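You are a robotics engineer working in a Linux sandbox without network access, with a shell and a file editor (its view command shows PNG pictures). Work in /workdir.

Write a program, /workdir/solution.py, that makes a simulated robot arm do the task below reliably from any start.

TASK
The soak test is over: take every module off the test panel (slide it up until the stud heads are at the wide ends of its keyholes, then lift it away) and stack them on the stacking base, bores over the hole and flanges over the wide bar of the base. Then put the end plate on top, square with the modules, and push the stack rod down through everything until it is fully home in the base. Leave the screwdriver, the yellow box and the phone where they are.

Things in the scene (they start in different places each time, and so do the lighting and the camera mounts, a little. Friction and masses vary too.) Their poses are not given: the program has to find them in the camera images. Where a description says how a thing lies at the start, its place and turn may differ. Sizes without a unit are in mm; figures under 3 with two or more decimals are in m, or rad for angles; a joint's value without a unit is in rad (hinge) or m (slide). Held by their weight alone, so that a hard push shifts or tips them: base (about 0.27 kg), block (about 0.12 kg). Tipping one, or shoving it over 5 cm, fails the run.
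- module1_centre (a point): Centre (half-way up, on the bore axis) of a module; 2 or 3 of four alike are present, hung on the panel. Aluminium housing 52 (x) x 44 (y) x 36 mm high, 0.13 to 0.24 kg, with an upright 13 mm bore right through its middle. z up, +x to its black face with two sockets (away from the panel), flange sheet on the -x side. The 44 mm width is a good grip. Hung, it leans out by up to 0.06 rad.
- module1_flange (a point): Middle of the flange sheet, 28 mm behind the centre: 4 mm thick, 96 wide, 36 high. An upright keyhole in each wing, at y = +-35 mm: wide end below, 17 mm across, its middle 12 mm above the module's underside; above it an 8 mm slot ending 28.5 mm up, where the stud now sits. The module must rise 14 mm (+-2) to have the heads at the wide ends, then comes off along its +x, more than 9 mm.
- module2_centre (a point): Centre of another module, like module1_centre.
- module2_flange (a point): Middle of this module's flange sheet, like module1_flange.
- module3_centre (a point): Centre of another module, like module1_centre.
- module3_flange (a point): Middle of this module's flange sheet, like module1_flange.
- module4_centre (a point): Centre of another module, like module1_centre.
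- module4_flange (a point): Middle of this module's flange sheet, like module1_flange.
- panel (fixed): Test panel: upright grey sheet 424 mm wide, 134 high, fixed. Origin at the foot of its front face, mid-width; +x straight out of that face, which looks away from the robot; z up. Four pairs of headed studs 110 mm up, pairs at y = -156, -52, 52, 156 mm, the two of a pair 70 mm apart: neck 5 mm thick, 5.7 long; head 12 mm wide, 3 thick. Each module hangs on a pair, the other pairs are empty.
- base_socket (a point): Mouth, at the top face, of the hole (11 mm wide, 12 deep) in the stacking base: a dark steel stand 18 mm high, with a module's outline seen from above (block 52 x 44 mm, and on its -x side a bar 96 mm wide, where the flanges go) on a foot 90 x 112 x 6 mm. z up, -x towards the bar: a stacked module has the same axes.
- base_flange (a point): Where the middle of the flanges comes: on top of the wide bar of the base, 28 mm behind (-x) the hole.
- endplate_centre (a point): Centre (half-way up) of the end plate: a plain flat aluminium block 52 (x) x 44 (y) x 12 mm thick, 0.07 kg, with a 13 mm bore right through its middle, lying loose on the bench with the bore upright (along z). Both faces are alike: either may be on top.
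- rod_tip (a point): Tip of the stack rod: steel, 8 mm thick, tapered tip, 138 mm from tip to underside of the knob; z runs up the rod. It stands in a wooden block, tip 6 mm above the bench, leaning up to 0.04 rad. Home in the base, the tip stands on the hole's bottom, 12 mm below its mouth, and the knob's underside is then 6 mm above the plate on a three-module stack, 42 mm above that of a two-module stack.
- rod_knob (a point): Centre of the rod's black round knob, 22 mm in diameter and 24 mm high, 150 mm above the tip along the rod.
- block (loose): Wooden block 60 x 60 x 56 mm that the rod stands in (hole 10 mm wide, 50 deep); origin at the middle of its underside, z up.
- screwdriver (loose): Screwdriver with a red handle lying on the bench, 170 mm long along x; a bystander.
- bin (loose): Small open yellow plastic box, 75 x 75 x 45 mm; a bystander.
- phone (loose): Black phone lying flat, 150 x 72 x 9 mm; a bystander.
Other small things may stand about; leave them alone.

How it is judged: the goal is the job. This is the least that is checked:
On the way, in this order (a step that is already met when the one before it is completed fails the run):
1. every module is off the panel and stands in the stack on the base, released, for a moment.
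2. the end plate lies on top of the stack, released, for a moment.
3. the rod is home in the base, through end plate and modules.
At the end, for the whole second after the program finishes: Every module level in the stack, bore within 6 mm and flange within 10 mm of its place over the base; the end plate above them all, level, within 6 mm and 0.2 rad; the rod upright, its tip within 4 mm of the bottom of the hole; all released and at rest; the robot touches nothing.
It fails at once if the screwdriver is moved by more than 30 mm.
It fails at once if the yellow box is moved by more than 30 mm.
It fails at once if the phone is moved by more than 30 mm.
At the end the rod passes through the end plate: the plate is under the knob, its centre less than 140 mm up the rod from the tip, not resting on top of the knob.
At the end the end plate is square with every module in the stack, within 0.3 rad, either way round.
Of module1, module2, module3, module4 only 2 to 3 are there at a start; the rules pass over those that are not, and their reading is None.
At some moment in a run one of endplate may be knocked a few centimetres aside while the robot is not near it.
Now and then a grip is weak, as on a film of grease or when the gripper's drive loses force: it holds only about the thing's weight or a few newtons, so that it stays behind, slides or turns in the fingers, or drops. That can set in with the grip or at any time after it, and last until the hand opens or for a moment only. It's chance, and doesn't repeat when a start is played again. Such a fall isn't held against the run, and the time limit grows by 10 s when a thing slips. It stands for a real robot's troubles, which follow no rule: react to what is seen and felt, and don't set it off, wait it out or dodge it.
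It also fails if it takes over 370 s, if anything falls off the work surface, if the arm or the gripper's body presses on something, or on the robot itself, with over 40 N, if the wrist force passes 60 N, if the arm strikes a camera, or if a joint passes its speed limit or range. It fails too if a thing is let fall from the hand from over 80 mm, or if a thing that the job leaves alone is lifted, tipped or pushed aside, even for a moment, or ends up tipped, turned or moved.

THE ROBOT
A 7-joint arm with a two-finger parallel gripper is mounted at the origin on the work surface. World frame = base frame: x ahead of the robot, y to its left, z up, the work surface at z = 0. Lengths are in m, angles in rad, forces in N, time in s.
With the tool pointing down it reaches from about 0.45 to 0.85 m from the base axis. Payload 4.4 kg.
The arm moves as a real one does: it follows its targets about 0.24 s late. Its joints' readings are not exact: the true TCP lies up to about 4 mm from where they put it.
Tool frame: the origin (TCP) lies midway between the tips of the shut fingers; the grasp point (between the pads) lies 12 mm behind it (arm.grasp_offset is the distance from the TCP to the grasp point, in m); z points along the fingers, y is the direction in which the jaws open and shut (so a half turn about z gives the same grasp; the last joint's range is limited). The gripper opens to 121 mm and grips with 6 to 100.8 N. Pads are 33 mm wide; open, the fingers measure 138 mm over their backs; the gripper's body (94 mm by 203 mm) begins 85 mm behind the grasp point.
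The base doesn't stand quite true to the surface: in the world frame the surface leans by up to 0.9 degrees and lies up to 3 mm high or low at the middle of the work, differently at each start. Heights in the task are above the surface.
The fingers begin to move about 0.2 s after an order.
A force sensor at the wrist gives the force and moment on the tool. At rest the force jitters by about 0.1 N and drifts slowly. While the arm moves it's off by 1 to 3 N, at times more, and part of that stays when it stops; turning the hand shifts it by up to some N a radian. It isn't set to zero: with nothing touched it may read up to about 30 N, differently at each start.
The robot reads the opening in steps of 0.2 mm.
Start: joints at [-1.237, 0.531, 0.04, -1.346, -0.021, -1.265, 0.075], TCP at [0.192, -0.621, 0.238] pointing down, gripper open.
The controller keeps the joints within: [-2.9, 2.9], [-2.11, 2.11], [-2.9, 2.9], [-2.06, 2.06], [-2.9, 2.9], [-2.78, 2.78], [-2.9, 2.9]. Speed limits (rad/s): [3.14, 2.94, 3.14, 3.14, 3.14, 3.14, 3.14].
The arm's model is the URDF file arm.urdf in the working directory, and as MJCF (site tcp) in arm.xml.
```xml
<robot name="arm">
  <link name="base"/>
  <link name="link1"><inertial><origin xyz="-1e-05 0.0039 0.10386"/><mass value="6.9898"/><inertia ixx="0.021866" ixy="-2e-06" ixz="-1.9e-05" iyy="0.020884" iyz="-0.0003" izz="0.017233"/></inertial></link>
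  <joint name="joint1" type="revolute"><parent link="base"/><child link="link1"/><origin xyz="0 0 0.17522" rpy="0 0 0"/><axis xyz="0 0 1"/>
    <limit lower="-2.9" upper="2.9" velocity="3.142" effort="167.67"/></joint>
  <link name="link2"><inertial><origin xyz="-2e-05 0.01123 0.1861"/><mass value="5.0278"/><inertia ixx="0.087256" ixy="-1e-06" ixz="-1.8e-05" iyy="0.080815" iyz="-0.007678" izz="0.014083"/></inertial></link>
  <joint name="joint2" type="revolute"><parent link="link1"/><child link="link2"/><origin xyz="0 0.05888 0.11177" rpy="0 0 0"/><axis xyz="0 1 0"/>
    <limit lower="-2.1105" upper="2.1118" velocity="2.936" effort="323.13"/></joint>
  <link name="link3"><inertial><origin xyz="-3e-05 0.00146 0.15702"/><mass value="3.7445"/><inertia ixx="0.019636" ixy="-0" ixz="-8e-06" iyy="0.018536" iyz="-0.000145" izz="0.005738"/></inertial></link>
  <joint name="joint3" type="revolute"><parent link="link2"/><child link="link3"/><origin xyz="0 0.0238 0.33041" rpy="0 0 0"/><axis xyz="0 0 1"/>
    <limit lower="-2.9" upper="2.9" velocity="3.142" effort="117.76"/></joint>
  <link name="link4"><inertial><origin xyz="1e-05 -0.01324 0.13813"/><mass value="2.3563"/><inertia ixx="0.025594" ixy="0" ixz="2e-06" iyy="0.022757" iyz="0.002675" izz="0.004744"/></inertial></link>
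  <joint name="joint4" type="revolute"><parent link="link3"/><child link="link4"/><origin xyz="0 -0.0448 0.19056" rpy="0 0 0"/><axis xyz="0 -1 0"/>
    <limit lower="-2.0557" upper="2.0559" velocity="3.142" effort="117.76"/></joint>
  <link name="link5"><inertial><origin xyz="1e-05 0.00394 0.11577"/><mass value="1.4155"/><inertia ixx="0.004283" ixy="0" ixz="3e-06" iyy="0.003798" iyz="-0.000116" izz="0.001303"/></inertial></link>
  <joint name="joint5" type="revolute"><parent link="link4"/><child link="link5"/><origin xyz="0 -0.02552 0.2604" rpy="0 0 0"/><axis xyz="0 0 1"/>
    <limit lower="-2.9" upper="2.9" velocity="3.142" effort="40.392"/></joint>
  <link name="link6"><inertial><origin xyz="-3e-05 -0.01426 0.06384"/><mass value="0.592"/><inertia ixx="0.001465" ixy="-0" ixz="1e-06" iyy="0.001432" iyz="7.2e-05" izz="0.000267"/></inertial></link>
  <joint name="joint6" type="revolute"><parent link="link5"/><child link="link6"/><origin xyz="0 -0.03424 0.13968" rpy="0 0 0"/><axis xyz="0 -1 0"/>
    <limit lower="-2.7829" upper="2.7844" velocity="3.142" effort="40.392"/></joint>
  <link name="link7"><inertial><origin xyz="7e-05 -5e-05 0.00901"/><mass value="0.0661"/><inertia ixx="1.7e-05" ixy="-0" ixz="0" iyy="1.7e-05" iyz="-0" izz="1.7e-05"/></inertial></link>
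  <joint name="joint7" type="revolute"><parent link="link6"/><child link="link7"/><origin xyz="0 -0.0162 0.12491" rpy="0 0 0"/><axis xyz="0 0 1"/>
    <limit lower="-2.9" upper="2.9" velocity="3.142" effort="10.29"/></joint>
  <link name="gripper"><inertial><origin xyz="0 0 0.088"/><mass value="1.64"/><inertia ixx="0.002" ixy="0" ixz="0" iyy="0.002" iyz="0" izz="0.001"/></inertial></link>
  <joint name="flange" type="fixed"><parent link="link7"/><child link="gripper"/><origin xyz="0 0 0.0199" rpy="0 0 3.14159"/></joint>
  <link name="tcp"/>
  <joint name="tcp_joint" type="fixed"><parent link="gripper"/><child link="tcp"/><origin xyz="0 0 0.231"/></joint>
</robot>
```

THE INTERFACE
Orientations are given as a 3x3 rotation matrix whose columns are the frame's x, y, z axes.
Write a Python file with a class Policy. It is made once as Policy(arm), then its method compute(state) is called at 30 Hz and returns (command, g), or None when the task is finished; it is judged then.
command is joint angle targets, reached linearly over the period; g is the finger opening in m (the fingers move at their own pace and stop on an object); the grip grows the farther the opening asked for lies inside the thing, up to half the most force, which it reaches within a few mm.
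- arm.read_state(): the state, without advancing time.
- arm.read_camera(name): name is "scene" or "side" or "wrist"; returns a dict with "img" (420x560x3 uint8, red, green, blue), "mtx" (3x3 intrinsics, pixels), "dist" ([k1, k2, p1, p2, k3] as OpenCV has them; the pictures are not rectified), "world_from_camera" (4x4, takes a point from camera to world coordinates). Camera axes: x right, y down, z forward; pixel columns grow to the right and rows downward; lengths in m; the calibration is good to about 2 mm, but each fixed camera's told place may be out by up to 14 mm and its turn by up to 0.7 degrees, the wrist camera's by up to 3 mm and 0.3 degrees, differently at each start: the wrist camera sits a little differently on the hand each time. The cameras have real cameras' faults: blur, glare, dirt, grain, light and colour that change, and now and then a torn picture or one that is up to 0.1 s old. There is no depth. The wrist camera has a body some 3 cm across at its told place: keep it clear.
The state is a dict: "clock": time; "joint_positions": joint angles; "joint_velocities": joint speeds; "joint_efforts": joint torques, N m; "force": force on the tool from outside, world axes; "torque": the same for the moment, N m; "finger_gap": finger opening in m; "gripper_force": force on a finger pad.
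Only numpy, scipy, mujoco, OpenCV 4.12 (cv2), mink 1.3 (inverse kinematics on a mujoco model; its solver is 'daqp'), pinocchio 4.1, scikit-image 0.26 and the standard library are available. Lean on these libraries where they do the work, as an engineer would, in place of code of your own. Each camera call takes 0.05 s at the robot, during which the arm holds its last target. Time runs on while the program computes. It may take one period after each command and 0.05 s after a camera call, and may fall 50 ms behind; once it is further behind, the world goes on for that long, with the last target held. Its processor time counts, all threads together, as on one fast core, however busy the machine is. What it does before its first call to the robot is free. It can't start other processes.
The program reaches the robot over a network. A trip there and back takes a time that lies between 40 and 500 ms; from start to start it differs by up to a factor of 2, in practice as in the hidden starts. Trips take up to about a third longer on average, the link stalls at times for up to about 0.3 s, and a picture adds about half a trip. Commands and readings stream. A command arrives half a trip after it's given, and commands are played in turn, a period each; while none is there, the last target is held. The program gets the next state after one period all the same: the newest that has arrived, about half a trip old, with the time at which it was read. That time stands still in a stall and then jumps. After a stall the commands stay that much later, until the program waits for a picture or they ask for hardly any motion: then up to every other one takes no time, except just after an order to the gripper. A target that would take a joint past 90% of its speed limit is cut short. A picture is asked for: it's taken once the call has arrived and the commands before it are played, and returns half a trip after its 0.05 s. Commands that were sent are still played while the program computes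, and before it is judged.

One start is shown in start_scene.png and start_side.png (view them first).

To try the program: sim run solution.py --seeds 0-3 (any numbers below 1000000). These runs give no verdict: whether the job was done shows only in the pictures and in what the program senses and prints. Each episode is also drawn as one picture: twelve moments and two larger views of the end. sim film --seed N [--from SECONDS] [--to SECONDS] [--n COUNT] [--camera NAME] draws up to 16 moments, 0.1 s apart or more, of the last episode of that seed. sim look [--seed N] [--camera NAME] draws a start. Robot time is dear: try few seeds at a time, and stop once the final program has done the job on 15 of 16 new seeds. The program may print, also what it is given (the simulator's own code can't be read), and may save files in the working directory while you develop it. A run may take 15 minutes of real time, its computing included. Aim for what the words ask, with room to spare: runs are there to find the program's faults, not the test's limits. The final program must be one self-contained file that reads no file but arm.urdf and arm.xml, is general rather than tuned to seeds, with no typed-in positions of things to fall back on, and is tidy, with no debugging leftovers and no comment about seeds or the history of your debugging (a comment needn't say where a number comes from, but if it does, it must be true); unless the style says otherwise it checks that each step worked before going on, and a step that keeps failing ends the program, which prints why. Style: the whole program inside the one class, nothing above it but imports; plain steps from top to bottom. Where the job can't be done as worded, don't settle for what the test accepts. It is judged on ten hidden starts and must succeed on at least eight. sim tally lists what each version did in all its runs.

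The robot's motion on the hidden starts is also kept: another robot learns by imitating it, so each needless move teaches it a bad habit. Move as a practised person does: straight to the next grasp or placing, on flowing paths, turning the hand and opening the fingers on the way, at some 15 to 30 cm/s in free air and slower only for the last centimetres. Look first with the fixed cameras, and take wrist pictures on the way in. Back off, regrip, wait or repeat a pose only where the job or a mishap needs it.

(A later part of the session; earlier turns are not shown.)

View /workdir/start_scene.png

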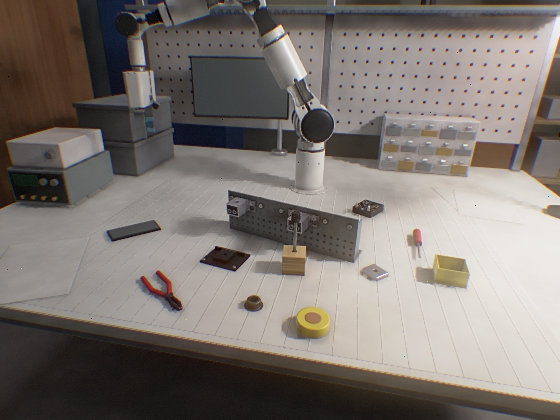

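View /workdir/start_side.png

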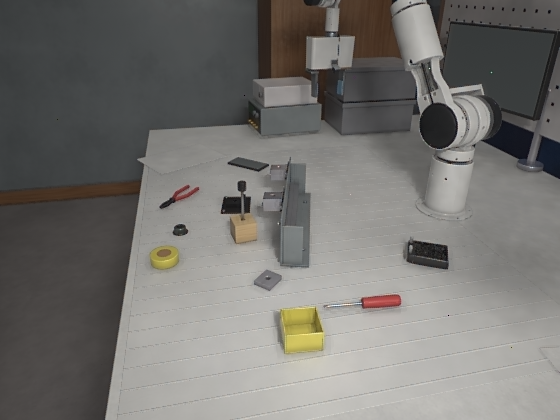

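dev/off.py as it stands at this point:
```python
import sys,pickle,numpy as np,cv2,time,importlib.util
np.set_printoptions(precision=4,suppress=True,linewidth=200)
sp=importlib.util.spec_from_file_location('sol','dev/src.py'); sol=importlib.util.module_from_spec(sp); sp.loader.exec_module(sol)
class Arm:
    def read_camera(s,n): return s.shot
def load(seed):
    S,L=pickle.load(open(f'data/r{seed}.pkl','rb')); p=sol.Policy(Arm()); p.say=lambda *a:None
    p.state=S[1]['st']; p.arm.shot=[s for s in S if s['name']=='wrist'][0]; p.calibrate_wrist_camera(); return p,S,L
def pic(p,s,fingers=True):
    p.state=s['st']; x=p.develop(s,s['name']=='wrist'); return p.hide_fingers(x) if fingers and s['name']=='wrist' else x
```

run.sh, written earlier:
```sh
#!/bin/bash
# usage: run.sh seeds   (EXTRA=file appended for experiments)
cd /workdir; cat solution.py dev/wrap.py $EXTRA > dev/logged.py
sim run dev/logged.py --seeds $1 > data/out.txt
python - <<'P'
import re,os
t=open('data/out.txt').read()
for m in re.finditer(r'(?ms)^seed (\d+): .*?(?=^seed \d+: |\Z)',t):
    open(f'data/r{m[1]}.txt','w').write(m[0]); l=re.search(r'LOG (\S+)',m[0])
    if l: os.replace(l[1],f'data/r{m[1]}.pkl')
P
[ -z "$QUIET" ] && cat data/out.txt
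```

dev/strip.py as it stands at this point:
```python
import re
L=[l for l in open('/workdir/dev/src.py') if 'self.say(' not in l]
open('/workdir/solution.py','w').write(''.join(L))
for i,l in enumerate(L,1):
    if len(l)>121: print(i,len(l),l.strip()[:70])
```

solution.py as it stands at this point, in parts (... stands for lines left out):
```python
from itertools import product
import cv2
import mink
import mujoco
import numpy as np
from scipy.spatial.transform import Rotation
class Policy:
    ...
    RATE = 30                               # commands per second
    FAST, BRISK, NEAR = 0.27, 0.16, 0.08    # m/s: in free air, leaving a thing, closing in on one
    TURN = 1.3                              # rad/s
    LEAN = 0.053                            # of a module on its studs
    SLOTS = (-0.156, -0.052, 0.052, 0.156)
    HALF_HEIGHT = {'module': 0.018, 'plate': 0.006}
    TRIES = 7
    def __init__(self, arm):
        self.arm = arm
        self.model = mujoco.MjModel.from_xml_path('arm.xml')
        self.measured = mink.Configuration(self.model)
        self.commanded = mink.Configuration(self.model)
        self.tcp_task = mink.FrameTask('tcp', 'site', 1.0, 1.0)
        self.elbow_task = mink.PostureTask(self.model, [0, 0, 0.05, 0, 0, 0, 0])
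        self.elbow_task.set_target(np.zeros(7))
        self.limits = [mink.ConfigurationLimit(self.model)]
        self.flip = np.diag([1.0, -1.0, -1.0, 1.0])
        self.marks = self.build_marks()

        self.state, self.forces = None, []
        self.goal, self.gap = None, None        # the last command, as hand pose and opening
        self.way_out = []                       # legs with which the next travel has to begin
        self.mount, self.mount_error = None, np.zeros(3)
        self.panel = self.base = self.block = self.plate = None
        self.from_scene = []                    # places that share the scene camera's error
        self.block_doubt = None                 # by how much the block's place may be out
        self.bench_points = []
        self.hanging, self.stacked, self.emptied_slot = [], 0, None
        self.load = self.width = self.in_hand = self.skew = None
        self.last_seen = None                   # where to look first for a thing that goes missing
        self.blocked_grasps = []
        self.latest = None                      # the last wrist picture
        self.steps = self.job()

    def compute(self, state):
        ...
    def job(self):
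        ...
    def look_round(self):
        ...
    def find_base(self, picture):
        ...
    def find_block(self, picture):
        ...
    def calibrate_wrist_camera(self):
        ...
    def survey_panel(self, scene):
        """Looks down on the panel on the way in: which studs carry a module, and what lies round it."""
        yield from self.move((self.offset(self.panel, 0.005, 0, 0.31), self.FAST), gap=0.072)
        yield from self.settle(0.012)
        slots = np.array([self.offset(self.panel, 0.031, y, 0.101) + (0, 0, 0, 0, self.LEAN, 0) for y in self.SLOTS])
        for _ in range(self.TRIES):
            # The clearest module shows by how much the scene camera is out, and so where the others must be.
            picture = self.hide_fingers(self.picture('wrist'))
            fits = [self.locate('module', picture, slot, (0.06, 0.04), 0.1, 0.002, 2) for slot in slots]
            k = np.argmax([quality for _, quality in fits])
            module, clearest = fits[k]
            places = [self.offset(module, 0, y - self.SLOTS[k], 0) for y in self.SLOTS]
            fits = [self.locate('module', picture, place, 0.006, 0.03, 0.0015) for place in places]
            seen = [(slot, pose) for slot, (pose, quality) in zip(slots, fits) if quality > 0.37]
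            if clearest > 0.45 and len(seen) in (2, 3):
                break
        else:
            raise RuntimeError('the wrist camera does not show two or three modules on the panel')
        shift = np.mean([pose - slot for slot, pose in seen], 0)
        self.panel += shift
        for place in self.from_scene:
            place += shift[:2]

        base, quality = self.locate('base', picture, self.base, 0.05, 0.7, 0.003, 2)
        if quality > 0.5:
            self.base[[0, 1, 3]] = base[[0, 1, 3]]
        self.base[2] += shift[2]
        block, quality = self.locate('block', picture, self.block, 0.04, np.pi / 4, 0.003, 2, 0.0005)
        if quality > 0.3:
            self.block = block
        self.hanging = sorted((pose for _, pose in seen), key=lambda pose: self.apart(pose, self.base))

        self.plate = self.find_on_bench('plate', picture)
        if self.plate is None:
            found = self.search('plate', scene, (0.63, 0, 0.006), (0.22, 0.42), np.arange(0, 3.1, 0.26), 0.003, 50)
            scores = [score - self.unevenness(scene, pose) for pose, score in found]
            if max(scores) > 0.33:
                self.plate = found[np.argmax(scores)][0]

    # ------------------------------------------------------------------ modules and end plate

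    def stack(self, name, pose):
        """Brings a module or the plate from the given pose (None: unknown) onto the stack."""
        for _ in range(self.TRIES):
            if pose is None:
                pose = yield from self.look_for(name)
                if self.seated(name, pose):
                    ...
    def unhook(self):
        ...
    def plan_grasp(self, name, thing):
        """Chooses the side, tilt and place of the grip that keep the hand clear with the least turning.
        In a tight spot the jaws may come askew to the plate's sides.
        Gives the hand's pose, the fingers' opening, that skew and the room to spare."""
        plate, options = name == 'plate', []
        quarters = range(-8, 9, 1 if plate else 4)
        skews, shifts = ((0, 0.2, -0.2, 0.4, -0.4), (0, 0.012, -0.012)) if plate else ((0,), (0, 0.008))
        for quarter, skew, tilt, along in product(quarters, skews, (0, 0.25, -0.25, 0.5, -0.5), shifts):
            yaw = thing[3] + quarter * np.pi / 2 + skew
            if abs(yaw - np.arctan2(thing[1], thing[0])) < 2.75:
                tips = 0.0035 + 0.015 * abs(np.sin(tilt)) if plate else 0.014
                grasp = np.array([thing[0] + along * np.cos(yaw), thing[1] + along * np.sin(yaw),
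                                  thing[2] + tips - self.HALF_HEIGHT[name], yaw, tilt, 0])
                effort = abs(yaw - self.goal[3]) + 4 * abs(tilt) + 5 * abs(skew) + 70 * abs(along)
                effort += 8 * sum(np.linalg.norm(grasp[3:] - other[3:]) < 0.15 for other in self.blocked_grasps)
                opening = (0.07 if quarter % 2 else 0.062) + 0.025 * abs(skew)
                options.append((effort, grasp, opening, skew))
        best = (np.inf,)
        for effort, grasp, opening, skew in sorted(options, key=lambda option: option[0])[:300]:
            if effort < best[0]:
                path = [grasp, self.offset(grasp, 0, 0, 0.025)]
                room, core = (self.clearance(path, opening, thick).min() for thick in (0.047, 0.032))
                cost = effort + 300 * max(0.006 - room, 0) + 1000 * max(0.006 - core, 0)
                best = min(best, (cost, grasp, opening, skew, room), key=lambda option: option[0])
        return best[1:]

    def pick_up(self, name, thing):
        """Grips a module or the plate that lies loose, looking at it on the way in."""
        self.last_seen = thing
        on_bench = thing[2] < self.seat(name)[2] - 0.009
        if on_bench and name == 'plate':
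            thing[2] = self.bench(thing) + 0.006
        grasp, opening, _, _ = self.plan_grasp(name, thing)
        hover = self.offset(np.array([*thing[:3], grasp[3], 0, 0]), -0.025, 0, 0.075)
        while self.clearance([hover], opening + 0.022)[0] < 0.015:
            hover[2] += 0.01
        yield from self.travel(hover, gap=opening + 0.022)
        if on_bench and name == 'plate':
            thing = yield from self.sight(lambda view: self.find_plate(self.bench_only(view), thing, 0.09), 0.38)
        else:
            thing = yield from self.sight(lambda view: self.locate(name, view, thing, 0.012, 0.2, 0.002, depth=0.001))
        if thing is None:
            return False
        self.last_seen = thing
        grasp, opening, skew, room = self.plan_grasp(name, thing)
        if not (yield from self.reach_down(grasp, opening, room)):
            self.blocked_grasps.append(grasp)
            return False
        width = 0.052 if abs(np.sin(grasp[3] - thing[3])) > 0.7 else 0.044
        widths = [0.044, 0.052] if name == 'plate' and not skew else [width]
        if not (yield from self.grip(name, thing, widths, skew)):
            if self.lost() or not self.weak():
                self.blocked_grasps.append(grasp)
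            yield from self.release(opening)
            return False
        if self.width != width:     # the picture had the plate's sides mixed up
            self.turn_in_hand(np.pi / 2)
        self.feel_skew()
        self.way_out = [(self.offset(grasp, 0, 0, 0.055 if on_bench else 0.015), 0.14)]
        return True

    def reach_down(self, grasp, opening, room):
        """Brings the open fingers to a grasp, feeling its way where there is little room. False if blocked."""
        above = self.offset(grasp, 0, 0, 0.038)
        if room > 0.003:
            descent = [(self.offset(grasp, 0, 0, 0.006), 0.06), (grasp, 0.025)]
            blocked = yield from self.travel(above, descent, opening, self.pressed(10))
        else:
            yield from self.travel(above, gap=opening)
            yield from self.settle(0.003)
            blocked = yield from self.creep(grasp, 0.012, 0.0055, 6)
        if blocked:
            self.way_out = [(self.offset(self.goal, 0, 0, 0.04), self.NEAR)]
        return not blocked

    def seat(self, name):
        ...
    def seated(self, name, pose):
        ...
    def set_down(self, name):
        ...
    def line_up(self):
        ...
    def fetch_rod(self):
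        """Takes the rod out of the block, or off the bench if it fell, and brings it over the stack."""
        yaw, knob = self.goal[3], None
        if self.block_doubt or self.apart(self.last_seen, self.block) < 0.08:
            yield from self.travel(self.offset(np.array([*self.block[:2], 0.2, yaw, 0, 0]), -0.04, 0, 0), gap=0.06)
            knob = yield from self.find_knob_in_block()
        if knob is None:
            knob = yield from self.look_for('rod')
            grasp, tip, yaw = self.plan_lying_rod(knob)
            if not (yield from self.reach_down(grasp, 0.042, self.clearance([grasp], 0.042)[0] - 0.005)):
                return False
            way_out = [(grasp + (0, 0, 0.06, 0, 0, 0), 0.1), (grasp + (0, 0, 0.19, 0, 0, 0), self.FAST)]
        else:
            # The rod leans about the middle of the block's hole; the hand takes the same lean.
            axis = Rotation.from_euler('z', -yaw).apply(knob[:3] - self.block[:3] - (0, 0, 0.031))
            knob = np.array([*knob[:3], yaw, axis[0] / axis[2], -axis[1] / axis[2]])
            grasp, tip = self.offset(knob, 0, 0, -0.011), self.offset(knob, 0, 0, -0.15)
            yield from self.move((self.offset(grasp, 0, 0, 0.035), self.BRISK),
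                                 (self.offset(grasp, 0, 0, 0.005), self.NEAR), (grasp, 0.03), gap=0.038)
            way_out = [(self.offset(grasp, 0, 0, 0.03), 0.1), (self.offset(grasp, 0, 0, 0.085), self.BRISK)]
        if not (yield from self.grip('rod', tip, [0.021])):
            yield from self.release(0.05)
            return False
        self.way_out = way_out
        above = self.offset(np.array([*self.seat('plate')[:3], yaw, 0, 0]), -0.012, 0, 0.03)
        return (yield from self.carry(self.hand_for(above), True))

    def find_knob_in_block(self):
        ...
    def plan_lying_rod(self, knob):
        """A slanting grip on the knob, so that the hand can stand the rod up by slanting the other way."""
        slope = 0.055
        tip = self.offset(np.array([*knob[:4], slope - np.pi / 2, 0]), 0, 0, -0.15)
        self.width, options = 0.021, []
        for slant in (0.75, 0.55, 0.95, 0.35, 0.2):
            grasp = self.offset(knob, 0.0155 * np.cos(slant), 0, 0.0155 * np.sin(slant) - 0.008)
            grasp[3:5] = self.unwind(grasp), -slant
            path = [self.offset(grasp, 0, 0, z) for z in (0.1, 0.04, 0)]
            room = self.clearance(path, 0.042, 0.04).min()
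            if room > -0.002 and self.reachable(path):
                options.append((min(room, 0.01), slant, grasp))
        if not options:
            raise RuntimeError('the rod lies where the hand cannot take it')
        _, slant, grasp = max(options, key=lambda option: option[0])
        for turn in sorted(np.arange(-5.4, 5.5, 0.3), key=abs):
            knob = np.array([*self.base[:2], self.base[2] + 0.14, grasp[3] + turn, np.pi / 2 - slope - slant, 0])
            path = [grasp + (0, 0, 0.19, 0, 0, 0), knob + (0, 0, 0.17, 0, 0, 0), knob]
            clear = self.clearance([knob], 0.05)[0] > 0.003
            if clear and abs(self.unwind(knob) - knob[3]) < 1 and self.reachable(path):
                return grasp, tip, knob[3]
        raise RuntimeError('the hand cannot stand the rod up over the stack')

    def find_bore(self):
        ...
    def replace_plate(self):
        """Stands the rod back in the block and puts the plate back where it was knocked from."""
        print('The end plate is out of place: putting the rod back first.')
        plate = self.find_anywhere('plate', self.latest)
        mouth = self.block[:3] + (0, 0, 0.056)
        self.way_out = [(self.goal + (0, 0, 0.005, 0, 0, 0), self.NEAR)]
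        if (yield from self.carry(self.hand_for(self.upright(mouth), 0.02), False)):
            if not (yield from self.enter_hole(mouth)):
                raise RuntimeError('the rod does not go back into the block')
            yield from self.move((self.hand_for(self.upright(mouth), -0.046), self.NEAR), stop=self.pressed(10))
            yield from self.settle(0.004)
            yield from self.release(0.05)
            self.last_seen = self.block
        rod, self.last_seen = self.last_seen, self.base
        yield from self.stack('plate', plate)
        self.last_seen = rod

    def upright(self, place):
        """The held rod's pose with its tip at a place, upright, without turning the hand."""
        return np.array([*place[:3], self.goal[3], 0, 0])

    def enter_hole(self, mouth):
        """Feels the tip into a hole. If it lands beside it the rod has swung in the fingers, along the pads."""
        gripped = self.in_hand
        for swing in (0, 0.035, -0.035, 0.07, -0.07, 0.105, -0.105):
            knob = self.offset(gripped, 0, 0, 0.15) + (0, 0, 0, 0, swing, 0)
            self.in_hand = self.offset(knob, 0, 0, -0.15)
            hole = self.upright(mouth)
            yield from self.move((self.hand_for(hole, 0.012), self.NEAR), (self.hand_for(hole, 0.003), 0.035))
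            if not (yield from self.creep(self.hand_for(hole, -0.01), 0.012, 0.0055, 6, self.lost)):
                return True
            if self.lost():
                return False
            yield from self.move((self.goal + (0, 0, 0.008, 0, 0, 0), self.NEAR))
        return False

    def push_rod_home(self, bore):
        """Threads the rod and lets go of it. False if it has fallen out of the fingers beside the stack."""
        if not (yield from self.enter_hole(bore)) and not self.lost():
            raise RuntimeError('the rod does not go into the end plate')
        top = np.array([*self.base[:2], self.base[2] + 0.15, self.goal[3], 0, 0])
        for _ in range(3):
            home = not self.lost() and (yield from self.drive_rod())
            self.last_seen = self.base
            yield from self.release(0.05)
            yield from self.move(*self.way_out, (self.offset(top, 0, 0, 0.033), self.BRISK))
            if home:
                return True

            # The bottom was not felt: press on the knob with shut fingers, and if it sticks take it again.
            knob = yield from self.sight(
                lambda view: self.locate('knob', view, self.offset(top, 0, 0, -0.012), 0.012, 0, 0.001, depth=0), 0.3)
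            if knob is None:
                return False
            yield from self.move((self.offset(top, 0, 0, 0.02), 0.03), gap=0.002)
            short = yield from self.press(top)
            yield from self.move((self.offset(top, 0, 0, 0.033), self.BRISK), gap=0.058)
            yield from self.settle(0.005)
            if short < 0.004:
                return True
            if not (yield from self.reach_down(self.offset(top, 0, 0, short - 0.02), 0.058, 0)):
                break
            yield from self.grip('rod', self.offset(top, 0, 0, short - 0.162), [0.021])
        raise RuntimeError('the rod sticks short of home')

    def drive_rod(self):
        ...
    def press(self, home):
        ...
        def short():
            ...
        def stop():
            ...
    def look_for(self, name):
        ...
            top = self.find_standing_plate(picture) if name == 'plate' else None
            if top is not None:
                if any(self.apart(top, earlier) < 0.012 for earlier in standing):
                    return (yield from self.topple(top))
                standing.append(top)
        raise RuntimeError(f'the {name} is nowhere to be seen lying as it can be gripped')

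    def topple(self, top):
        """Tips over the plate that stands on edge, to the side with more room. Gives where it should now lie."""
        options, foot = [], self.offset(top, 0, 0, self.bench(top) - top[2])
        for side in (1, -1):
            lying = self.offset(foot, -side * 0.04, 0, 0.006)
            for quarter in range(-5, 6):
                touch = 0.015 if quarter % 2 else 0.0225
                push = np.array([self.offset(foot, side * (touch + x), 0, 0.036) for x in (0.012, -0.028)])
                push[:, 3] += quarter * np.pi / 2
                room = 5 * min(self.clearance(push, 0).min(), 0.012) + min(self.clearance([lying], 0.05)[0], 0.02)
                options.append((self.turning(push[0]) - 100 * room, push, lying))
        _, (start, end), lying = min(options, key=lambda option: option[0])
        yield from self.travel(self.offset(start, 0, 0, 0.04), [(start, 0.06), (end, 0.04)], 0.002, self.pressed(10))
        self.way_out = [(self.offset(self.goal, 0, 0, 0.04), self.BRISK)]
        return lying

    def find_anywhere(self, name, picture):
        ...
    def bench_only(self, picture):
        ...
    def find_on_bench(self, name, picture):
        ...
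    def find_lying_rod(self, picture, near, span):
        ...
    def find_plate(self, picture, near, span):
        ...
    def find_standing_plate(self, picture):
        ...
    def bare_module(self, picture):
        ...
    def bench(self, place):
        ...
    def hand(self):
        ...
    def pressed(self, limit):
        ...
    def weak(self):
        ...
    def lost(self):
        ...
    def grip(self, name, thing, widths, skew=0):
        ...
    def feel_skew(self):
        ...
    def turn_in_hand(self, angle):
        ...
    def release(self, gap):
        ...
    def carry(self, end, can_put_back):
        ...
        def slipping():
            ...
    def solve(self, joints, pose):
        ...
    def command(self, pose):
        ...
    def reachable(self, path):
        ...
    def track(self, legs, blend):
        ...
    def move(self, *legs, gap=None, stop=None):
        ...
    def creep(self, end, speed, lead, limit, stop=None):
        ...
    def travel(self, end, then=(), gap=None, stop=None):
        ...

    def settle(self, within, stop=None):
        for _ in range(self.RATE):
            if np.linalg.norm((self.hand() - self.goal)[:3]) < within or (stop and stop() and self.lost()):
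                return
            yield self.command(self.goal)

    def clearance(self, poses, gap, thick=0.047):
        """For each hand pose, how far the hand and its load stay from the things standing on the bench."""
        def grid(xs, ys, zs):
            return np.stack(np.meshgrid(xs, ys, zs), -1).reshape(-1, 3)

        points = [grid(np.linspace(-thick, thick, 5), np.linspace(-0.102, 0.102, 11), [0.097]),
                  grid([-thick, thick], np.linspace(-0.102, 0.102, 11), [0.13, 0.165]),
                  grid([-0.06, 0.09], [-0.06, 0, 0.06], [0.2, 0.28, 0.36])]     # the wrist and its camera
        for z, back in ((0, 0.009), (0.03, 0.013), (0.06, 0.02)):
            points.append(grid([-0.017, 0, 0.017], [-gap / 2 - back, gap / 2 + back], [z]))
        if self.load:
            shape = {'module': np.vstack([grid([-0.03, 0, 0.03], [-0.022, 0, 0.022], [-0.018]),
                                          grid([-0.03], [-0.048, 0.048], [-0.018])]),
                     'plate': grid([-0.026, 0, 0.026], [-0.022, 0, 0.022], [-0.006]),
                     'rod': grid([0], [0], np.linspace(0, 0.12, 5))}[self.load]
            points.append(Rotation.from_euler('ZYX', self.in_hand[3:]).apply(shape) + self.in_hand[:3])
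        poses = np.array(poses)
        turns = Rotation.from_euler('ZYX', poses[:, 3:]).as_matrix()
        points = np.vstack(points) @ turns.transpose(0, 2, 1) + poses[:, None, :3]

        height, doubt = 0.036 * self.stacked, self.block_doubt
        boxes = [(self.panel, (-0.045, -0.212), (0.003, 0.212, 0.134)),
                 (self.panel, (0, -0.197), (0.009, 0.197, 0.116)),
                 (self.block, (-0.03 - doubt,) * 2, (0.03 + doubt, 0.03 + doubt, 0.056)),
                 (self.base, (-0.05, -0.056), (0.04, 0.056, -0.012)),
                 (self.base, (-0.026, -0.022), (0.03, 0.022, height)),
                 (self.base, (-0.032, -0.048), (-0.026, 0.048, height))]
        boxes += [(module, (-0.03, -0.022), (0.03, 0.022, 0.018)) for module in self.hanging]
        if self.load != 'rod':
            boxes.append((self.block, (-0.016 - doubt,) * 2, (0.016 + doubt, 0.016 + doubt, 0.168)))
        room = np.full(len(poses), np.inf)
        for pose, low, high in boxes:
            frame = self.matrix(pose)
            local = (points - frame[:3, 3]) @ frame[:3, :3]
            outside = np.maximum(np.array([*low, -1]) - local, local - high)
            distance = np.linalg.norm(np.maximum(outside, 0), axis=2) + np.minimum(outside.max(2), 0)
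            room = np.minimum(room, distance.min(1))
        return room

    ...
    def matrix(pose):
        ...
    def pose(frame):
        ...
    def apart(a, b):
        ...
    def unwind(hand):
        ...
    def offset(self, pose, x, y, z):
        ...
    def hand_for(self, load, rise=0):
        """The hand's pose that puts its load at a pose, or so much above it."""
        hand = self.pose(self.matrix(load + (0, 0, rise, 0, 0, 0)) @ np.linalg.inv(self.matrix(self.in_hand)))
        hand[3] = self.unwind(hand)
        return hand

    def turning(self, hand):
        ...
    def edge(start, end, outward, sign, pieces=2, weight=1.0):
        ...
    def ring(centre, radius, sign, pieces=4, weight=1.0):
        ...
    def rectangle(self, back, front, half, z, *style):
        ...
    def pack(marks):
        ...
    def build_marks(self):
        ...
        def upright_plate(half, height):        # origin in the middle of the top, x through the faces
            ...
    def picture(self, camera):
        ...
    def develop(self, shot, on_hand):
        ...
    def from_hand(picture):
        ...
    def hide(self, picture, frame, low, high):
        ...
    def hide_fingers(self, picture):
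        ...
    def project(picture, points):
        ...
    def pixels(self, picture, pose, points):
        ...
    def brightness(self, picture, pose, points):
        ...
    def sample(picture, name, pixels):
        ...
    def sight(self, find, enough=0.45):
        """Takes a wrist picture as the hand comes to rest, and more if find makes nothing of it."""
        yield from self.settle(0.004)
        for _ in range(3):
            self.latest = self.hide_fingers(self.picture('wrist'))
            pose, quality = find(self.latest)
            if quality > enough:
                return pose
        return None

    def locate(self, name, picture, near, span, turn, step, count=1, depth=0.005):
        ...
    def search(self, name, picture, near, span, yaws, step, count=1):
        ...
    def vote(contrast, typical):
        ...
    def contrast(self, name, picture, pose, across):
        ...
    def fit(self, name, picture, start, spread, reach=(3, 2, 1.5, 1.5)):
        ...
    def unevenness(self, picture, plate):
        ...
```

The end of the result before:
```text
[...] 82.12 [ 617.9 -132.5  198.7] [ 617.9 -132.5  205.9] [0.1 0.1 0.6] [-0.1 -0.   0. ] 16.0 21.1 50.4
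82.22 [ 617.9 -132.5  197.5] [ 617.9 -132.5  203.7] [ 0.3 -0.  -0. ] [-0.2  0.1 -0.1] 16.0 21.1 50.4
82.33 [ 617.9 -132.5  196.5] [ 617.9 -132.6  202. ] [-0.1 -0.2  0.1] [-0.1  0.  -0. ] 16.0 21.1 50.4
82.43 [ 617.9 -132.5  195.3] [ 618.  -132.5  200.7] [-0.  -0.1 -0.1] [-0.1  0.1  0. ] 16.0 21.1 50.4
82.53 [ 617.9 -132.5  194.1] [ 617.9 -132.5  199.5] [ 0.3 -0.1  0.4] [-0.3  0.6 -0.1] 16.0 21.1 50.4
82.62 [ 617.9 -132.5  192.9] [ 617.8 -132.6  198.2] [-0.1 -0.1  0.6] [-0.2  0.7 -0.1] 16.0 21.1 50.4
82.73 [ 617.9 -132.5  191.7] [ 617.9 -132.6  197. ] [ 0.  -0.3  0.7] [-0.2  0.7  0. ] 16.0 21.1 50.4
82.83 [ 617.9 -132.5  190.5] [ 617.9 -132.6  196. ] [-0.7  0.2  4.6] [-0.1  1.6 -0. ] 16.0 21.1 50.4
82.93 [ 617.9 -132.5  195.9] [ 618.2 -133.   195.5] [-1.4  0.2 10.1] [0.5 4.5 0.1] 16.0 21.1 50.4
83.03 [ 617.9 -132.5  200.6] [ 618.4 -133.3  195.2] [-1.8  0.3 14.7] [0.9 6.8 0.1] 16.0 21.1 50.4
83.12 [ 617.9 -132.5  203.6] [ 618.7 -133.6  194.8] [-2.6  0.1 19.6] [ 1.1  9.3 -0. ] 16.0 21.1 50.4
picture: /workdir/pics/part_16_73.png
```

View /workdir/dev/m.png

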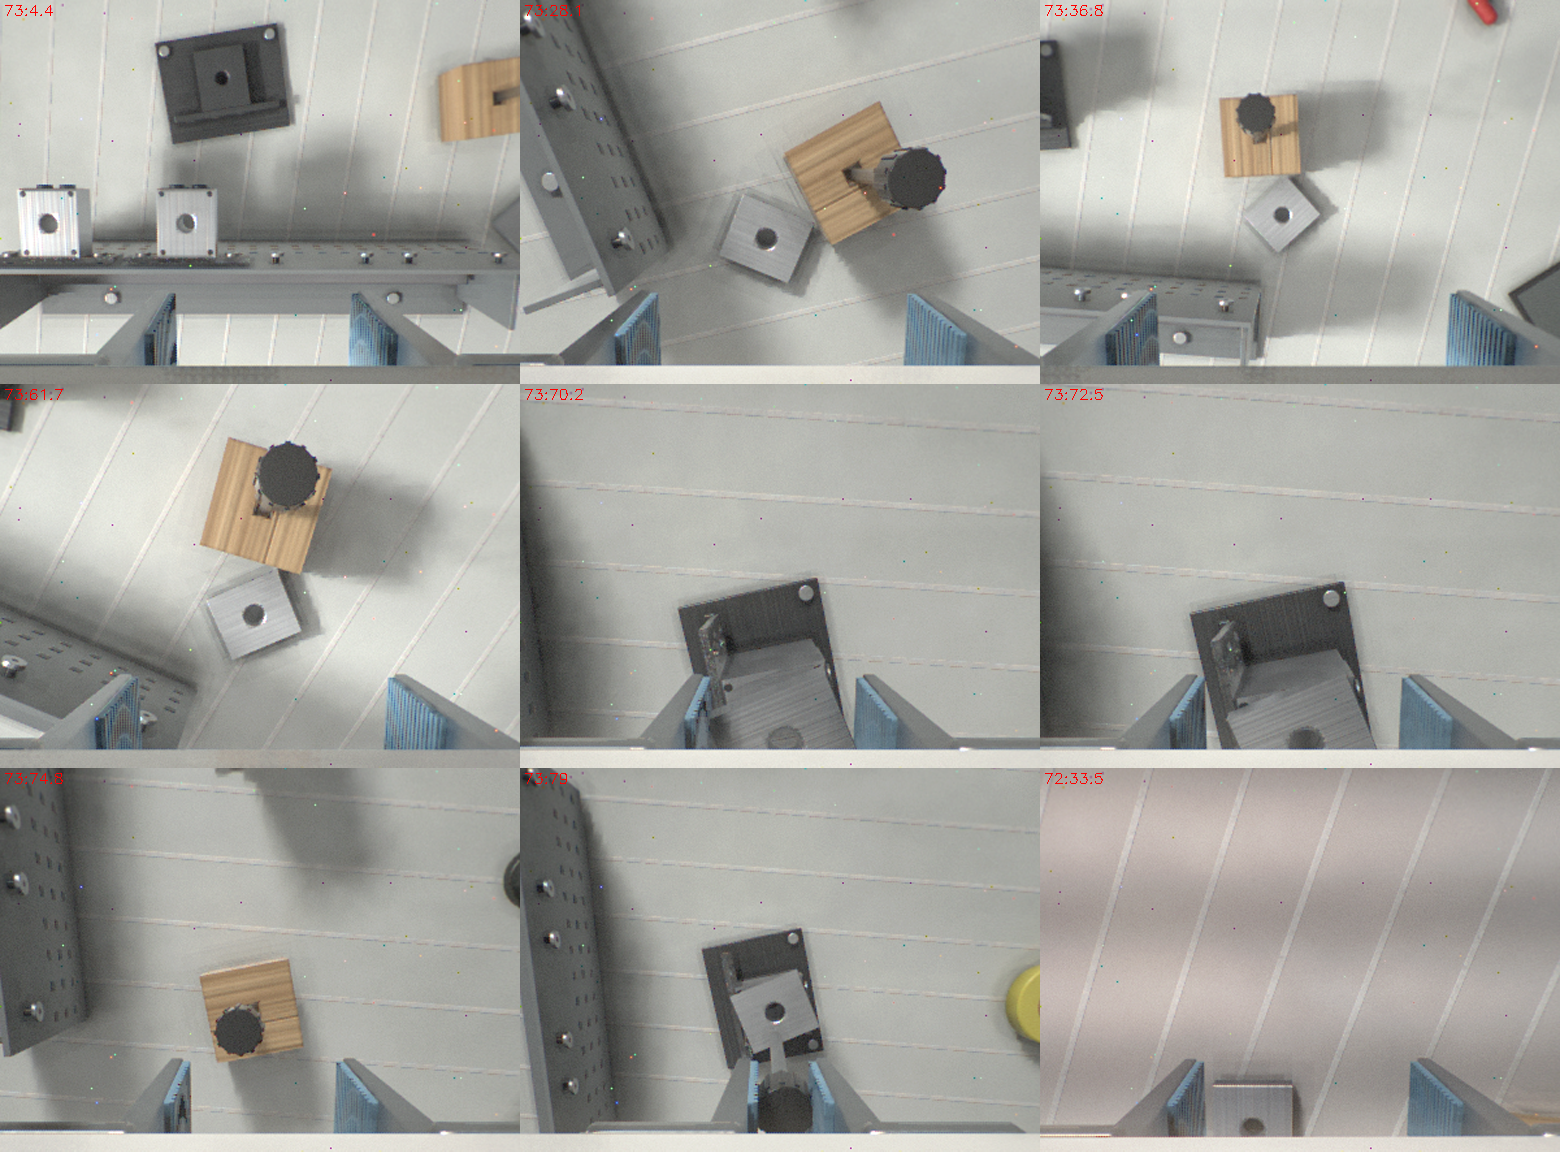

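```bash
cd /workdir && python - <<'E'
s=open('dev/src.py').read()
def rep(a,b):
    global s
    assert s.count(a)==1,(s.count(a),a); s=s.replace(a,b)
def between(a,b,new):
    global s
    i=s.index(a); j=s.index(b,i) if b else len(s); s=s[:i]+new+s[j:]
between("        block, quality = self.locate('block', picture","        self.hanging = sorted","        self.correct_block(picture)\n")
rep('''    # ------------------------------------------------------------------ modules and end plate
''','''    def correct_block(self, picture):
        """Measures the block again if the wrist camera happens to be nearly above it."""
        if self.block_doubt and self.apart(picture['camera'][:3, 3], self.block) < 0.13:
            block, quality = self.locate('block', picture, self.block, 0.04, np.pi / 4, 0.002, 2, 0.0005)
            self.say('block from above', block, block - self.block, quality)
            if quality > 0.3:
                self.block, self.block_doubt = block, 0.004

    # ------------------------------------------------------------------ modules and end plate
''')
rep("""        self.say('loose', thing, thing - self.last_seen)
""","""        self.say('loose', thing, thing - self.last_seen)
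        self.correct_block(self.latest)
""")
rep("(self.block, (-0.016 - doubt,) * 2, (0.016 + doubt, 0.016 + doubt, 0.168))","(self.block, (-0.017 - doubt,) * 2, (0.017 + doubt, 0.017 + doubt, 0.168))")
rep("""            if abs(yaw - np.arctan2(thing[1], thing[0])) < 2.75:
""","""            off_centre = abs(along + 0.022 * tilt) + 0.025 * abs(skew)      # where the pads meet its sides
            if abs(yaw - np.arctan2(thing[1], thing[0])) < 2.75 and off_centre < (0.015 if quarter % 2 else 0.018):
""")
rep("-0.025, 0, 0.075)","-0.04, 0, 0.1)")
rep("""            knob = np.array([*knob[:3], yaw, axis[0] / axis[2], -axis[1] / axis[2]])
            grasp, tip = self.offset(knob, 0, 0, -0.011), self.offset(knob, 0, 0, -0.15)
""","""            knob = np.array([*knob[:3], yaw, *np.clip(axis[:2] * (1, -1) / axis[2], -0.045, 0.045)])
            grasp, tip = self.offset(knob, 0, 0, -0.011), self.offset(knob, 0, 0, -0.15)
            self.block_mouth = self.offset(tip, 0, 0, 0.05)
""")
rep("        self.panel = self.base = self.block = self.plate = None\n","        self.panel = self.base = self.block = self.plate = None\n        self.block_mouth = None                 # the rod's pose as its tip left the block\n")
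between("        mouth = self.block[:3] + (0, 0, 0.056)","            yield from self.settle(0.004)\n            yield from self.release(0.05)",'''        self.way_out = [(self.goal + (0, 0, 0.005, 0, 0, 0), self.NEAR)]
        if (yield from self.carry(self.hand_for(self.block_mouth, 0.02), False)):
            if not (yield from self.enter_hole(self.block_mouth)):
                raise RuntimeError('the rod does not go back into the block')
            yield from self.move((self.hand_for(self.block_mouth, -0.045), self.NEAR), stop=self.pressed(10))
''')
between("    def enter_hole(","    def push_rod_home",'''    def enter_hole(self, mouth):
        """Feels the tip into a hole. If it lands beside it, the rod has most likely swung along the pads."""
        def landed():
            return self.lost() or (pressed() and (self.hand() - self.hand_for(mouth))[2] > -0.002)

        knob = self.offset(self.in_hand, 0, 0, 0.15)
        for swing, sway in ((0, 0), (1, 0), (-1, 0), (0, 1), (0, -1), (2, 0), (-2, 0), (3, 0), (-3, 0), (4, 0), (-4, 0)):
            self.in_hand = self.offset(knob + (0, 0, 0, 0, 0.028 * swing, 0.02 * sway), 0, 0, -0.15)
            yield from self.move((self.hand_for(mouth, 0.012), self.NEAR), (self.hand_for(mouth, 0.003), 0.035))
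            pressed = self.pressed(6)
            if not (yield from self.creep(self.hand_for(mouth, -0.0125), 0.012, 0.0055, 28, landed)):
                return True
            self.say('ROD hits mouth', swing, sway, (self.hand() - self.hand_for(mouth))[2])
            if self.lost():
                return False
            yield from self.move((self.goal + (0, 0, 0.01, 0, 0, 0), self.NEAR))
        return False

''')
rep("yield from self.enter_hole(bore))","yield from self.enter_hole(self.upright(bore)))")
rep('''        """The hand's pose that puts its load at a pose, or so much above it."""
        hand = self.pose(self.matrix(load + (0, 0, rise, 0, 0, 0)) @ np.linalg.inv(self.matrix(self.in_hand)))''','''        """The hand's pose that puts its load at a pose, or so much further up its axis."""
        hand = self.pose(self.matrix(self.offset(load, 0, 0, rise)) @ np.linalg.inv(self.matrix(self.in_hand)))''')
rep("in ((0, 0), (1, 0), (-1, 0), (0, 1), (0, -1), (2, 0), (-2, 0), (3, 0), (-3, 0), (4, 0), (-4, 0)):","in ((0, 0), (1, 0), (-1, 0), (0, 1), (0, -1), (2, 0), (-2, 0), (3, 0), (-3, 0)):")
open('dev/src.py','w').write(s)
E
python dev/strip.py; QUIET=1 dev/run.sh 73,65; cut -c1-150 data/out.txt | grep -v -E "fingers \[|screws|module \[|sight|held|on stack|base \[|touch"
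```

```text
seed 73: stopped at 36.25 s: the arm or the gripper's body pressed on something with over 40 N (gripper body/arm wrist3 on panel_c0) (36.25 s, 0.98 s 
  peaks (forces smoothed over 0.04 s; joint_speed as a share of its limit): {'wrist_N': 43.18, 'joint_speed': 0.4}
  printed:
    0.0 scene [ 0.4672  0.0596 -0.0023  0.1412 -0.     -0.    ] 0.7269 [(array([ 0.83 , -0.275,  0.018, -0.9  ,  0.   ,  0.   ]), np.float32(0.3802329
    4.4 slots [0.1598 0.1651 0.6458 0.6696]
    4.4   on bench? [ 0.6323 -0.1502  0.0071  2.4835 -0.     -0.    ] 0.4264
    4.4 scene plate [ 0.816 -0.288  0.006  1.56   0.     0.   ] 0.1636
    8.0 grip 0.0439 50.3637
    12.9 placed [ 0.0004 -0.0001 -0.0001 -0.0023 -0.     -0.    ] 0.6853
    16.7 grip 0.0439 50.3774
    21.9 placed [ 0.0004  0.0003  0.0004 -0.0042  0.      0.    ] 0.6699
    Looking for the plate.
    23.8   on bench? [ 0.5646 -0.1606  0.0096  2.5089 -0.      0.    ] 0.5031
    23.8 grasp 20.5156 [ 0.5646 -0.1606  0.0072  0.5381  0.      0.    ] 0.08 -0.0186
    26.6 loose [ 0.5587 -0.1604  0.0094  2.5236  0.      0.    ] [-0.0059  0.0001 -0.0004  0.0146  0.     -0.    ]
    26.6 block from above [ 0.6174 -0.1307  0.0003  0.2638 -0.      0.    ] [ 0.0006 -0.0013  0.0003  0.2638 -0.      0.    ] 0.4492
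    26.6 grasp 16.1484 [ 0.5477 -0.1556  0.0069 -0.418   0.      0.    ] 0.067 -0.0094
    30.7 BLOCKED
    Looking for the plate.
    32.7   on bench? [ 0.5593 -0.1608  0.0095  2.5257  0.      0.    ] 0.6264
    32.7 grasp 19.6781 [ 0.5593 -0.1608  0.0109 -0.2159 -0.25    0.    ] 0.072 -0.0104
    34.7 loose [ 0.5598 -0.1602  0.0095  2.5325  0.      0.    ] [ 0.0005  0.0006 -0.0002  0.0068  0.      0.    ]
    34.7 block from above [ 0.6189 -0.1299  0.0007  0.2569 -0.      0.    ] [ 0.0015  0.0008  0.0004 -0.0069 -0.      0.    ] 0.391
    34.7 grasp 18.031 [ 0.5598 -0.1602  0.0107 -0.2091 -0.25    0.    ] 0.072 -0.0105
seed 65: ran (104.64 s, 0.8 s of it while the program computed)
  peaks (forces smoothed over 0.04 s; joint_speed as a share of its limit): {'wrist_N': 22.5, 'joint_speed': 0.37}
  printed:
    0.0 scene [ 0.4954  0.1226  0.0019 -0.0726 -0.     -0.    ] 0.7962 [(array([ 0.625,  0.015,  0.018, -0.15 ,  0.   ,  0.   ]), np.float32(0.5317846
    4.5 slots [0.6679 0.6926 0.6763 0.2003]
    4.5   on bench? [ 0.6411  0.1913  0.003   2.4837  0.     -0.    ] 0.5904
    8.7 grip 0.0439 50.4
    14.3 placed [ 0.0007 -0.0001  0.     -0.0012 -0.      0.    ] 0.7727
    18.5 grip 0.0439 50.3493
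    24.3 placed [ 0.0008  0.0001 -0.0004 -0.0048 -0.      0.    ] 0.7384
    28.7 grip 0.0439 50.3619
    34.6 placed [ 0.0008 -0.0003 -0.     -0.0024 -0.      0.    ] 0.7704
    34.6 grasp 0.6311 [ 0.6411  0.1913  0.003  -0.6579  0.      0.    ] 0.062 0.0267
    37.2 loose [ 0.6415  0.1925  0.0055  2.4657 -0.      0.    ] [ 0.0004  0.0012  0.     -0.0179 -0.      0.    ]
    37.2 grasp 0.0179 [ 0.6415  0.1925  0.003  -0.6759  0.      0.    ] 0.062 0.0259
    39.8 grip 0.0436 50.4121
    44.7 placed [ 0.0005  0.0001 -0.0003 -0.025   0.      0.    ] 0.631
    47.2 block [0.0055 0.0015 0.0001 0.1686 0.     0.    ] knob [-0.0025 -0.0027  0.156  -0.0001 -0.     -0.    ] 0.5919
    49.6 grip 0.0211 50.45
    52.2 bore [ 0.0029 -0.0018 -0.0008 -0.0284 -0.      0.    ] 0.6519
    The end plate is out of place: putting the rod back first.
    52.2   on bench? [ 0.6591 -0.2036  0.0063  0.9447  0.     -0.    ] 0.2701
    Looking for the plate.
    60.2   on bench? [ 0.5345  0.0231  0.0055  2.6639 -0.      0.    ] 0.4267
    60.2   standing? [ 0.553   0.016   0.0519  2.5346 -0.      0.    ] 0.4017
    62.1   on bench? [ 0.5326  0.0253  0.0054  2.6627 -0.      0.    ] 0.5634
    62.1 grasp 5.8955 [ 0.5326  0.0253  0.0065 -0.0789  0.25    0.    ] 0.072 -0.0025
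    64.2 loose [ 0.5322  0.0272  0.0054  2.6609 -0.     -0.    ] [-0.0003  0.0019  0.0001 -0.0017  0.     -0.    ]
    64.2 grasp 5.6394 [ 0.5322  0.0272  0.0066 -0.0807  0.25    0.    ] 0.072 -0.0028
    71.0 grip 0.0507 48.3462
    72.9 SLID [-0.0047  0.0033 -0.0073 -0.0721  0.      0.    ] 0.4234
    75.5 placed [-0.0051  0.0059 -0.0002 -0.0105  0.      0.    ] 0.3822
    75.5 placed [-0.0054  0.0056 -0.0006 -0.2211  0.      0.    ] 0.5626
    Looking for the plate.
    77.9 grasp 1.0027 [ 0.6412  0.0049  0.1297 -0.2296  0.      0.    ] 0.062 0.0093
    79.5 loose [ 0.6292  0.0083  0.1318 -0.2325 -0.     -0.    ] [-0.0003  0.0007 -0.0004 -0.0029 -0.     -0.    ]
    79.5 grasp 0.8429 [ 0.6409  0.0055  0.1293 -0.2325  0.      0.    ] 0.062 0.0088
    82.2 grip 0.0436 50.4001
    86.2 placed [ 0.0045 -0.0001 -0.     -0.0032  0.     -0.    ] 0.4377
    86.2 placed [ 0.0045 -0.0003 -0.      0.0088  0.     -0.    ] 0.4452
    Looking for the plate.
    90.9 block [-0.0008  0.0003 -0.      0.002  -0.      0.    ] knob [-0.0051 -0.0047  0.156  -0.0026 -0.      0.    ] 0.6435
    93.1 grip 0.0211 50.419
    95.5 bore [ 0.0016 -0.0013  0.0002  0.0023 -0.     -0.    ] 0.7639
    101.9 bottom -0.0
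    Done: the rod is home through the end plate and 3 modules.
    LOG data/t864308278.pkl
seed 65 drawn, picture: /workdir/pics/film_67_65.png
seed 73 drawn, picture: /workdir/pics/film_67_73.png
2 run
```

```bash
cd /workdir && cat > dev/t18.py <<'E'
from off import *
from itertools import product
p,S,L=load(62)
p.panel=np.array([0.4661,0.0563,-.001,0.140,0,0]); p.base=np.array([0.6149,0.1025,.021,.285,0,0]); p.stacked=2; p.block=np.array([0.6185,-.1303,0,.26,0,0]); p.block_doubt=.004; p.hanging=[]
th=np.array([0.5595,-.1604,.0095,2.527,0,0]); print(np.linalg.inv(p.matrix(p.panel))@[*th[:3],1], np.linalg.inv(p.matrix(p.panel))@[*p.block[:3],1])
R=[]
for q,sk,t,a,b in product(range(-2,2),(0,.2,-.2,.4,-.4,.6,-.6),(0,.25,-.25,.5,-.5,.75,-.75),np.arange(-.03,.031,.006),(0,.006,-.006)):
    off=abs(a+.022*t)+.025*abs(sk)
    if off<(.0151 if q%2 else .018):
        yaw=th[3]+q*np.pi/2+sk; g=p.offset(np.array([*th[:3],yaw,0,0]),a,b,.0035+.015*abs(np.sin(t))-.006); g[4]=t; o=(.07 if q%2 else .062)+.025*abs(sk)+abs(b)
        R.append((p.clearance([g,p.offset(g,0,0,.025)],o).min(),q,sk,t,a,b))
for r in sorted(R,reverse=True)[:8]: print(np.round(r,4))
R=[]
for yaw,t,a,b in product(np.arange(0,np.pi,.13),(0,.25,-.25,.5,-.5,.75,-.75),(0,.015,-.015),(0,.012,-.012)):
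    g=p.offset(th,a,b,.006+.0165*abs(np.sin(t))); g[3:5]=yaw,t; g=p.offset(g,-.0165*np.sign(t),0,0) if 0 else g
    R.append((p.clearance([g,p.offset(g,0,0,.025)],0.002).min(),yaw,t,a,b))
for r in sorted(R,reverse=True)[:8]: print('drag',np.round(r,4))
E
python dev/t18.py; sim film --seed 73 --from 29 --to 36.2 --n 6 --camera scene
```

```text
[ 0.0622 -0.2276  0.0105  1.    ] [ 0.1249 -0.206   0.001   1.    ]
[-0.0073  1.     -0.6     0.     -0.      0.006 ]
[-0.0073 -1.     -0.6     0.     -0.     -0.006 ]
[-0.0075  0.      0.6     0.25   -0.006  -0.006 ]
[-0.0075 -2.      0.6    -0.25    0.006   0.006 ]
[-0.008  0.     0.4    0.25  -0.     0.006]
[-0.008  0.     0.6    0.25  -0.006  0.006]
[-0.008  0.     0.6    0.25  -0.006  0.   ]
[-0.008 -2.     0.6   -0.25   0.006  0.   ]
drag [ 0.0302  1.56   -0.75    0.015   0.012 ]
drag [ 0.0294  1.69   -0.75    0.015   0.012 ]
drag [ 0.0276  1.69   -0.75    0.      0.012 ]
drag [ 0.027  1.56  -0.75   0.     0.012]
drag [ 0.0264  1.82   -0.75    0.      0.012 ]
drag [ 0.0259  1.43   -0.75    0.      0.012 ]
drag [ 0.0233  1.56   -0.75    0.015   0.    ]
drag [ 0.0224  1.95   -0.75    0.      0.012 ]
picture: /workdir/pics/part_17_73.png
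```

```bash
cd /workdir && python - <<'E'
s=open('dev/src.py').read()
def rep(a,b):
    global s
    assert s.count(a)==1,(s.count(a),a); s=s.replace(a,b)
def between(a,b,new):
    global s
    i=s.index(a); j=s.index(b,i) if b else len(s); s=s[:i]+new+s[j:]
rep("""                path = [grasp, self.offset(grasp, 0, 0, 0.025)]
                room, core = (self.clearance(path, opening, thick).min() for thick in (0.047, 0.032))
                cost = effort + 300 * max(0.006 - room, 0) + 1000 * max(0.006 - core, 0)
""","""                room = self.clearance([self.offset(grasp, 0, 0, z) for z in (0, 0.02, 0.045)], opening).min()
                cost = effort + 300 * max(0.006 - room, 0) + 700 * max(-room, 0)
""")
rep("""        if not (yield from self.reach_down(grasp, opening, room)):
            self.blocked_grasps.append(grasp)
""","""        if room < -0.003 and on_bench and name == 'plate' and (yield from self.drag_clear(thing)):
            return False
        if not (yield from self.reach_down(grasp, opening, room)):
            self.blocked_grasps.append(grasp)
""")
rep('''        else:
            yield from self.travel(above, gap=opening)
            yield from self.settle(0.003)
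''','''        else:
            while self.clearance([above], opening)[0] < 0.01 and above[2] < grasp[2] + 0.1:
                above = self.offset(above, 0, 0, 0.005)
            yield from self.travel(above, gap=opening)
            yield from self.settle(0.003)
''')
rep('''    def topple(self''','''    def drag_clear(self, plate):
        """Draws a hemmed-in plate into the open with shut, slanting fingertips. False if they cannot reach it."""
        options = []
        for turn, tilt in product(np.arange(-2.4, 2.5, 0.2), (0.35, -0.35, 0.55, -0.55, 0.75, -0.75)):
            yaw, lean = np.arctan2(plate[1], plate[0]) + turn, np.sign(tilt)
            way = lean * np.array([np.cos(yaw), np.sin(yaw), 0, 0, 0, 0])
            touch = self.offset(np.array([*plate[:2], plate[2] + 0.006, yaw, tilt, 0]) + 0.011 * way, -0.0165 * lean, 0, 0)
            room = self.clearance([self.offset(touch, 0, 0, 0.04), touch, touch + 0.05 * way], 0).min()
            if room > 0.004:
                after = self.clearance([plate + 0.05 * way + (0, 0, 0, k * np.pi / 2, 0, 0) for k in (0, 1)], 0.07).max()
                effort = abs(yaw - self.goal[3]) + 3 * abs(tilt) - 300 * (min(room, 0.012) + min(after, 0.012))
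                options.append((effort, touch, way))
        for _, touch, way in sorted(options, key=lambda option: option[0]):
            if self.reachable([self.offset(touch, 0, 0, 0.04), touch + 0.05 * way]):
                print('The end plate is hemmed in: drawing it into the open.')
                self.say('drag', touch, way)
                down = np.array([0, 0, -1, 0, 0, 0])
                yield from self.travel(self.offset(touch - 0.01 * down, 0, 0, 0.03), [(touch - 0.01 * down, 0.06)], 0.002)
                yield from self.settle(0.002)
                if (yield from self.creep(touch + 0.012 * down, 0.008, 0.004, 3)):
                    start = self.goal + 0.0012 * down
                    yield from self.move((start, 0.005), (start + 0.05 * way, 0.04), stop=self.pressed(20))
                self.way_out = [(self.offset(self.goal, 0, 0, 0.04), self.BRISK)]
                self.last_seen = plate + 0.05 * way
                return True
        return False

    def topple(self''')
rep("room = self.clearance(path, 0.042, 0.04).min()\n            if room > -0.002 and","room = self.clearance(path, 0.042).min()\n            if room > -0.003 and")
rep("def clearance(self, poses, gap, thick=0.047):","def clearance(self, poses, gap):")
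rep("np.linspace(-thick, thick, 5)","np.linspace(-0.047, 0.047, 5)")
rep("grid([-thick, thick]","grid([-0.047, 0.047]")
open('dev/src.py','w').write(s)
E
python dev/strip.py; QUIET=1 dev/run.sh 73; cut -c1-150 data/out.txt | grep -v -E "fingers \[|screws|module \[|sight|held|on stack|base \[|touch"
```

```text
580 124 touch = self.offset(np.array([*plate[:2], plate[2] + 0.006, yaw, tilt,
583 122 after = self.clearance([plate + 0.05 * way + (0, 0, 0, k * np.pi / 2, 
590 123 yield from self.travel(self.offset(touch - 0.01 * down, 0, 0, 0.03), [
seed 73: ran (65.12 s, 0.68 s of it while the program computed)
  peaks (forces smoothed over 0.04 s; joint_speed as a share of its limit): {'wrist_N': 21.02, 'joint_speed': 0.41}
  printed:
    0.0 scene [ 0.4672  0.0596 -0.0023  0.1412 -0.     -0.    ] 0.7269 [(array([ 0.83 , -0.275,  0.018, -0.9  ,  0.   ,  0.   ]), np.float32(0.3802329
    4.4 slots [0.1598 0.1651 0.6458 0.6696]
    4.4   on bench? [ 0.6323 -0.1502  0.0071  2.4835 -0.     -0.    ] 0.4264
    4.4 scene plate [ 0.816 -0.288  0.006  1.56   0.     0.   ] 0.1636
    8.1 grip 0.0439 50.3543
    13.1 placed [ 0.0004 -0.0001 -0.0001 -0.0011 -0.     -0.    ] 0.6895
    16.9 grip 0.0439 50.3653
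    22.0 placed [ 0.0005  0.0002  0.0003 -0.0021  0.     -0.    ] 0.6701
    Looking for the plate.
    24.0   on bench? [ 0.5647 -0.1604  0.0097  2.5265 -0.      0.    ] 0.4874
    24.0 grasp 20.7263 [ 0.5647 -0.1604  0.011  -0.2151 -0.25    0.    ] 0.072 -0.0156
    26.4 loose [ 0.5598 -0.1604  0.0095  2.521   0.      0.    ] [-0.0049  0.     -0.0003 -0.0056  0.      0.    ]
    26.4 block from above [ 0.6186 -0.1303  0.0004  0.2719 -0.      0.    ] [ 0.0017 -0.0009  0.0004  0.2719 -0.      0.    ] 0.3774
    26.4 grasp 13.089 [ 0.5598 -0.1604  0.0107 -0.4206 -0.25    0.    ] 0.067 -0.0091
    The end plate is hemmed in: drawing it into the open.
    26.4 drag [ 0.5593 -0.1594  0.0267 -1.079   0.75    0.    ] [ 0.4722 -0.8815  0.      0.      0.      0.    ]
    Looking for the plate.
    34.7   on bench? [ 0.5838 -0.2044  0.0102  2.5164  0.      0.    ] 0.6692
    34.7 grasp 1.5305 [ 0.5838 -0.2044  0.0078  0.9456  0.      0.    ] 0.07 0.0036
    36.5 loose [ 0.5828 -0.204   0.0103  2.5129 -0.      0.    ] [-0.001   0.0004  0.     -0.0035 -0.      0.    ]
    36.5 block from above [ 0.6172 -0.1305  0.0006  0.3073 -0.      0.    ] [-0.0014 -0.0002  0.0002  0.0353 -0.     -0.    ] 0.4909
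    36.5 grasp 0.9402 [ 0.5828 -0.204   0.0078  0.9421  0.      0.    ] 0.07 0.0029
    45.3 grip 0.0516 50.3698
    50.6 placed [ 0.0009  0.0003 -0.0003  0.0141 -0.      0.    ] 0.3965
    53.1 block [ 0.0013 -0.0024 -0.0002 -0.0176 -0.      0.    ] knob [ 0.0024 -0.0011  0.156   0.0033  0.      0.    ] 0.5765
    55.0 grip 0.0211 50.4185
    57.3 bore [-0.0002 -0.001  -0.0001 -0.037  -0.      0.    ] 0.6863
    62.6 bottom 0.0
    Done: the rod is home through the end plate and 2 modules.
    LOG data/t517309634.pkl
seed 73 drawn, picture: /workdir/pics/film_68_73.png
1 run
```

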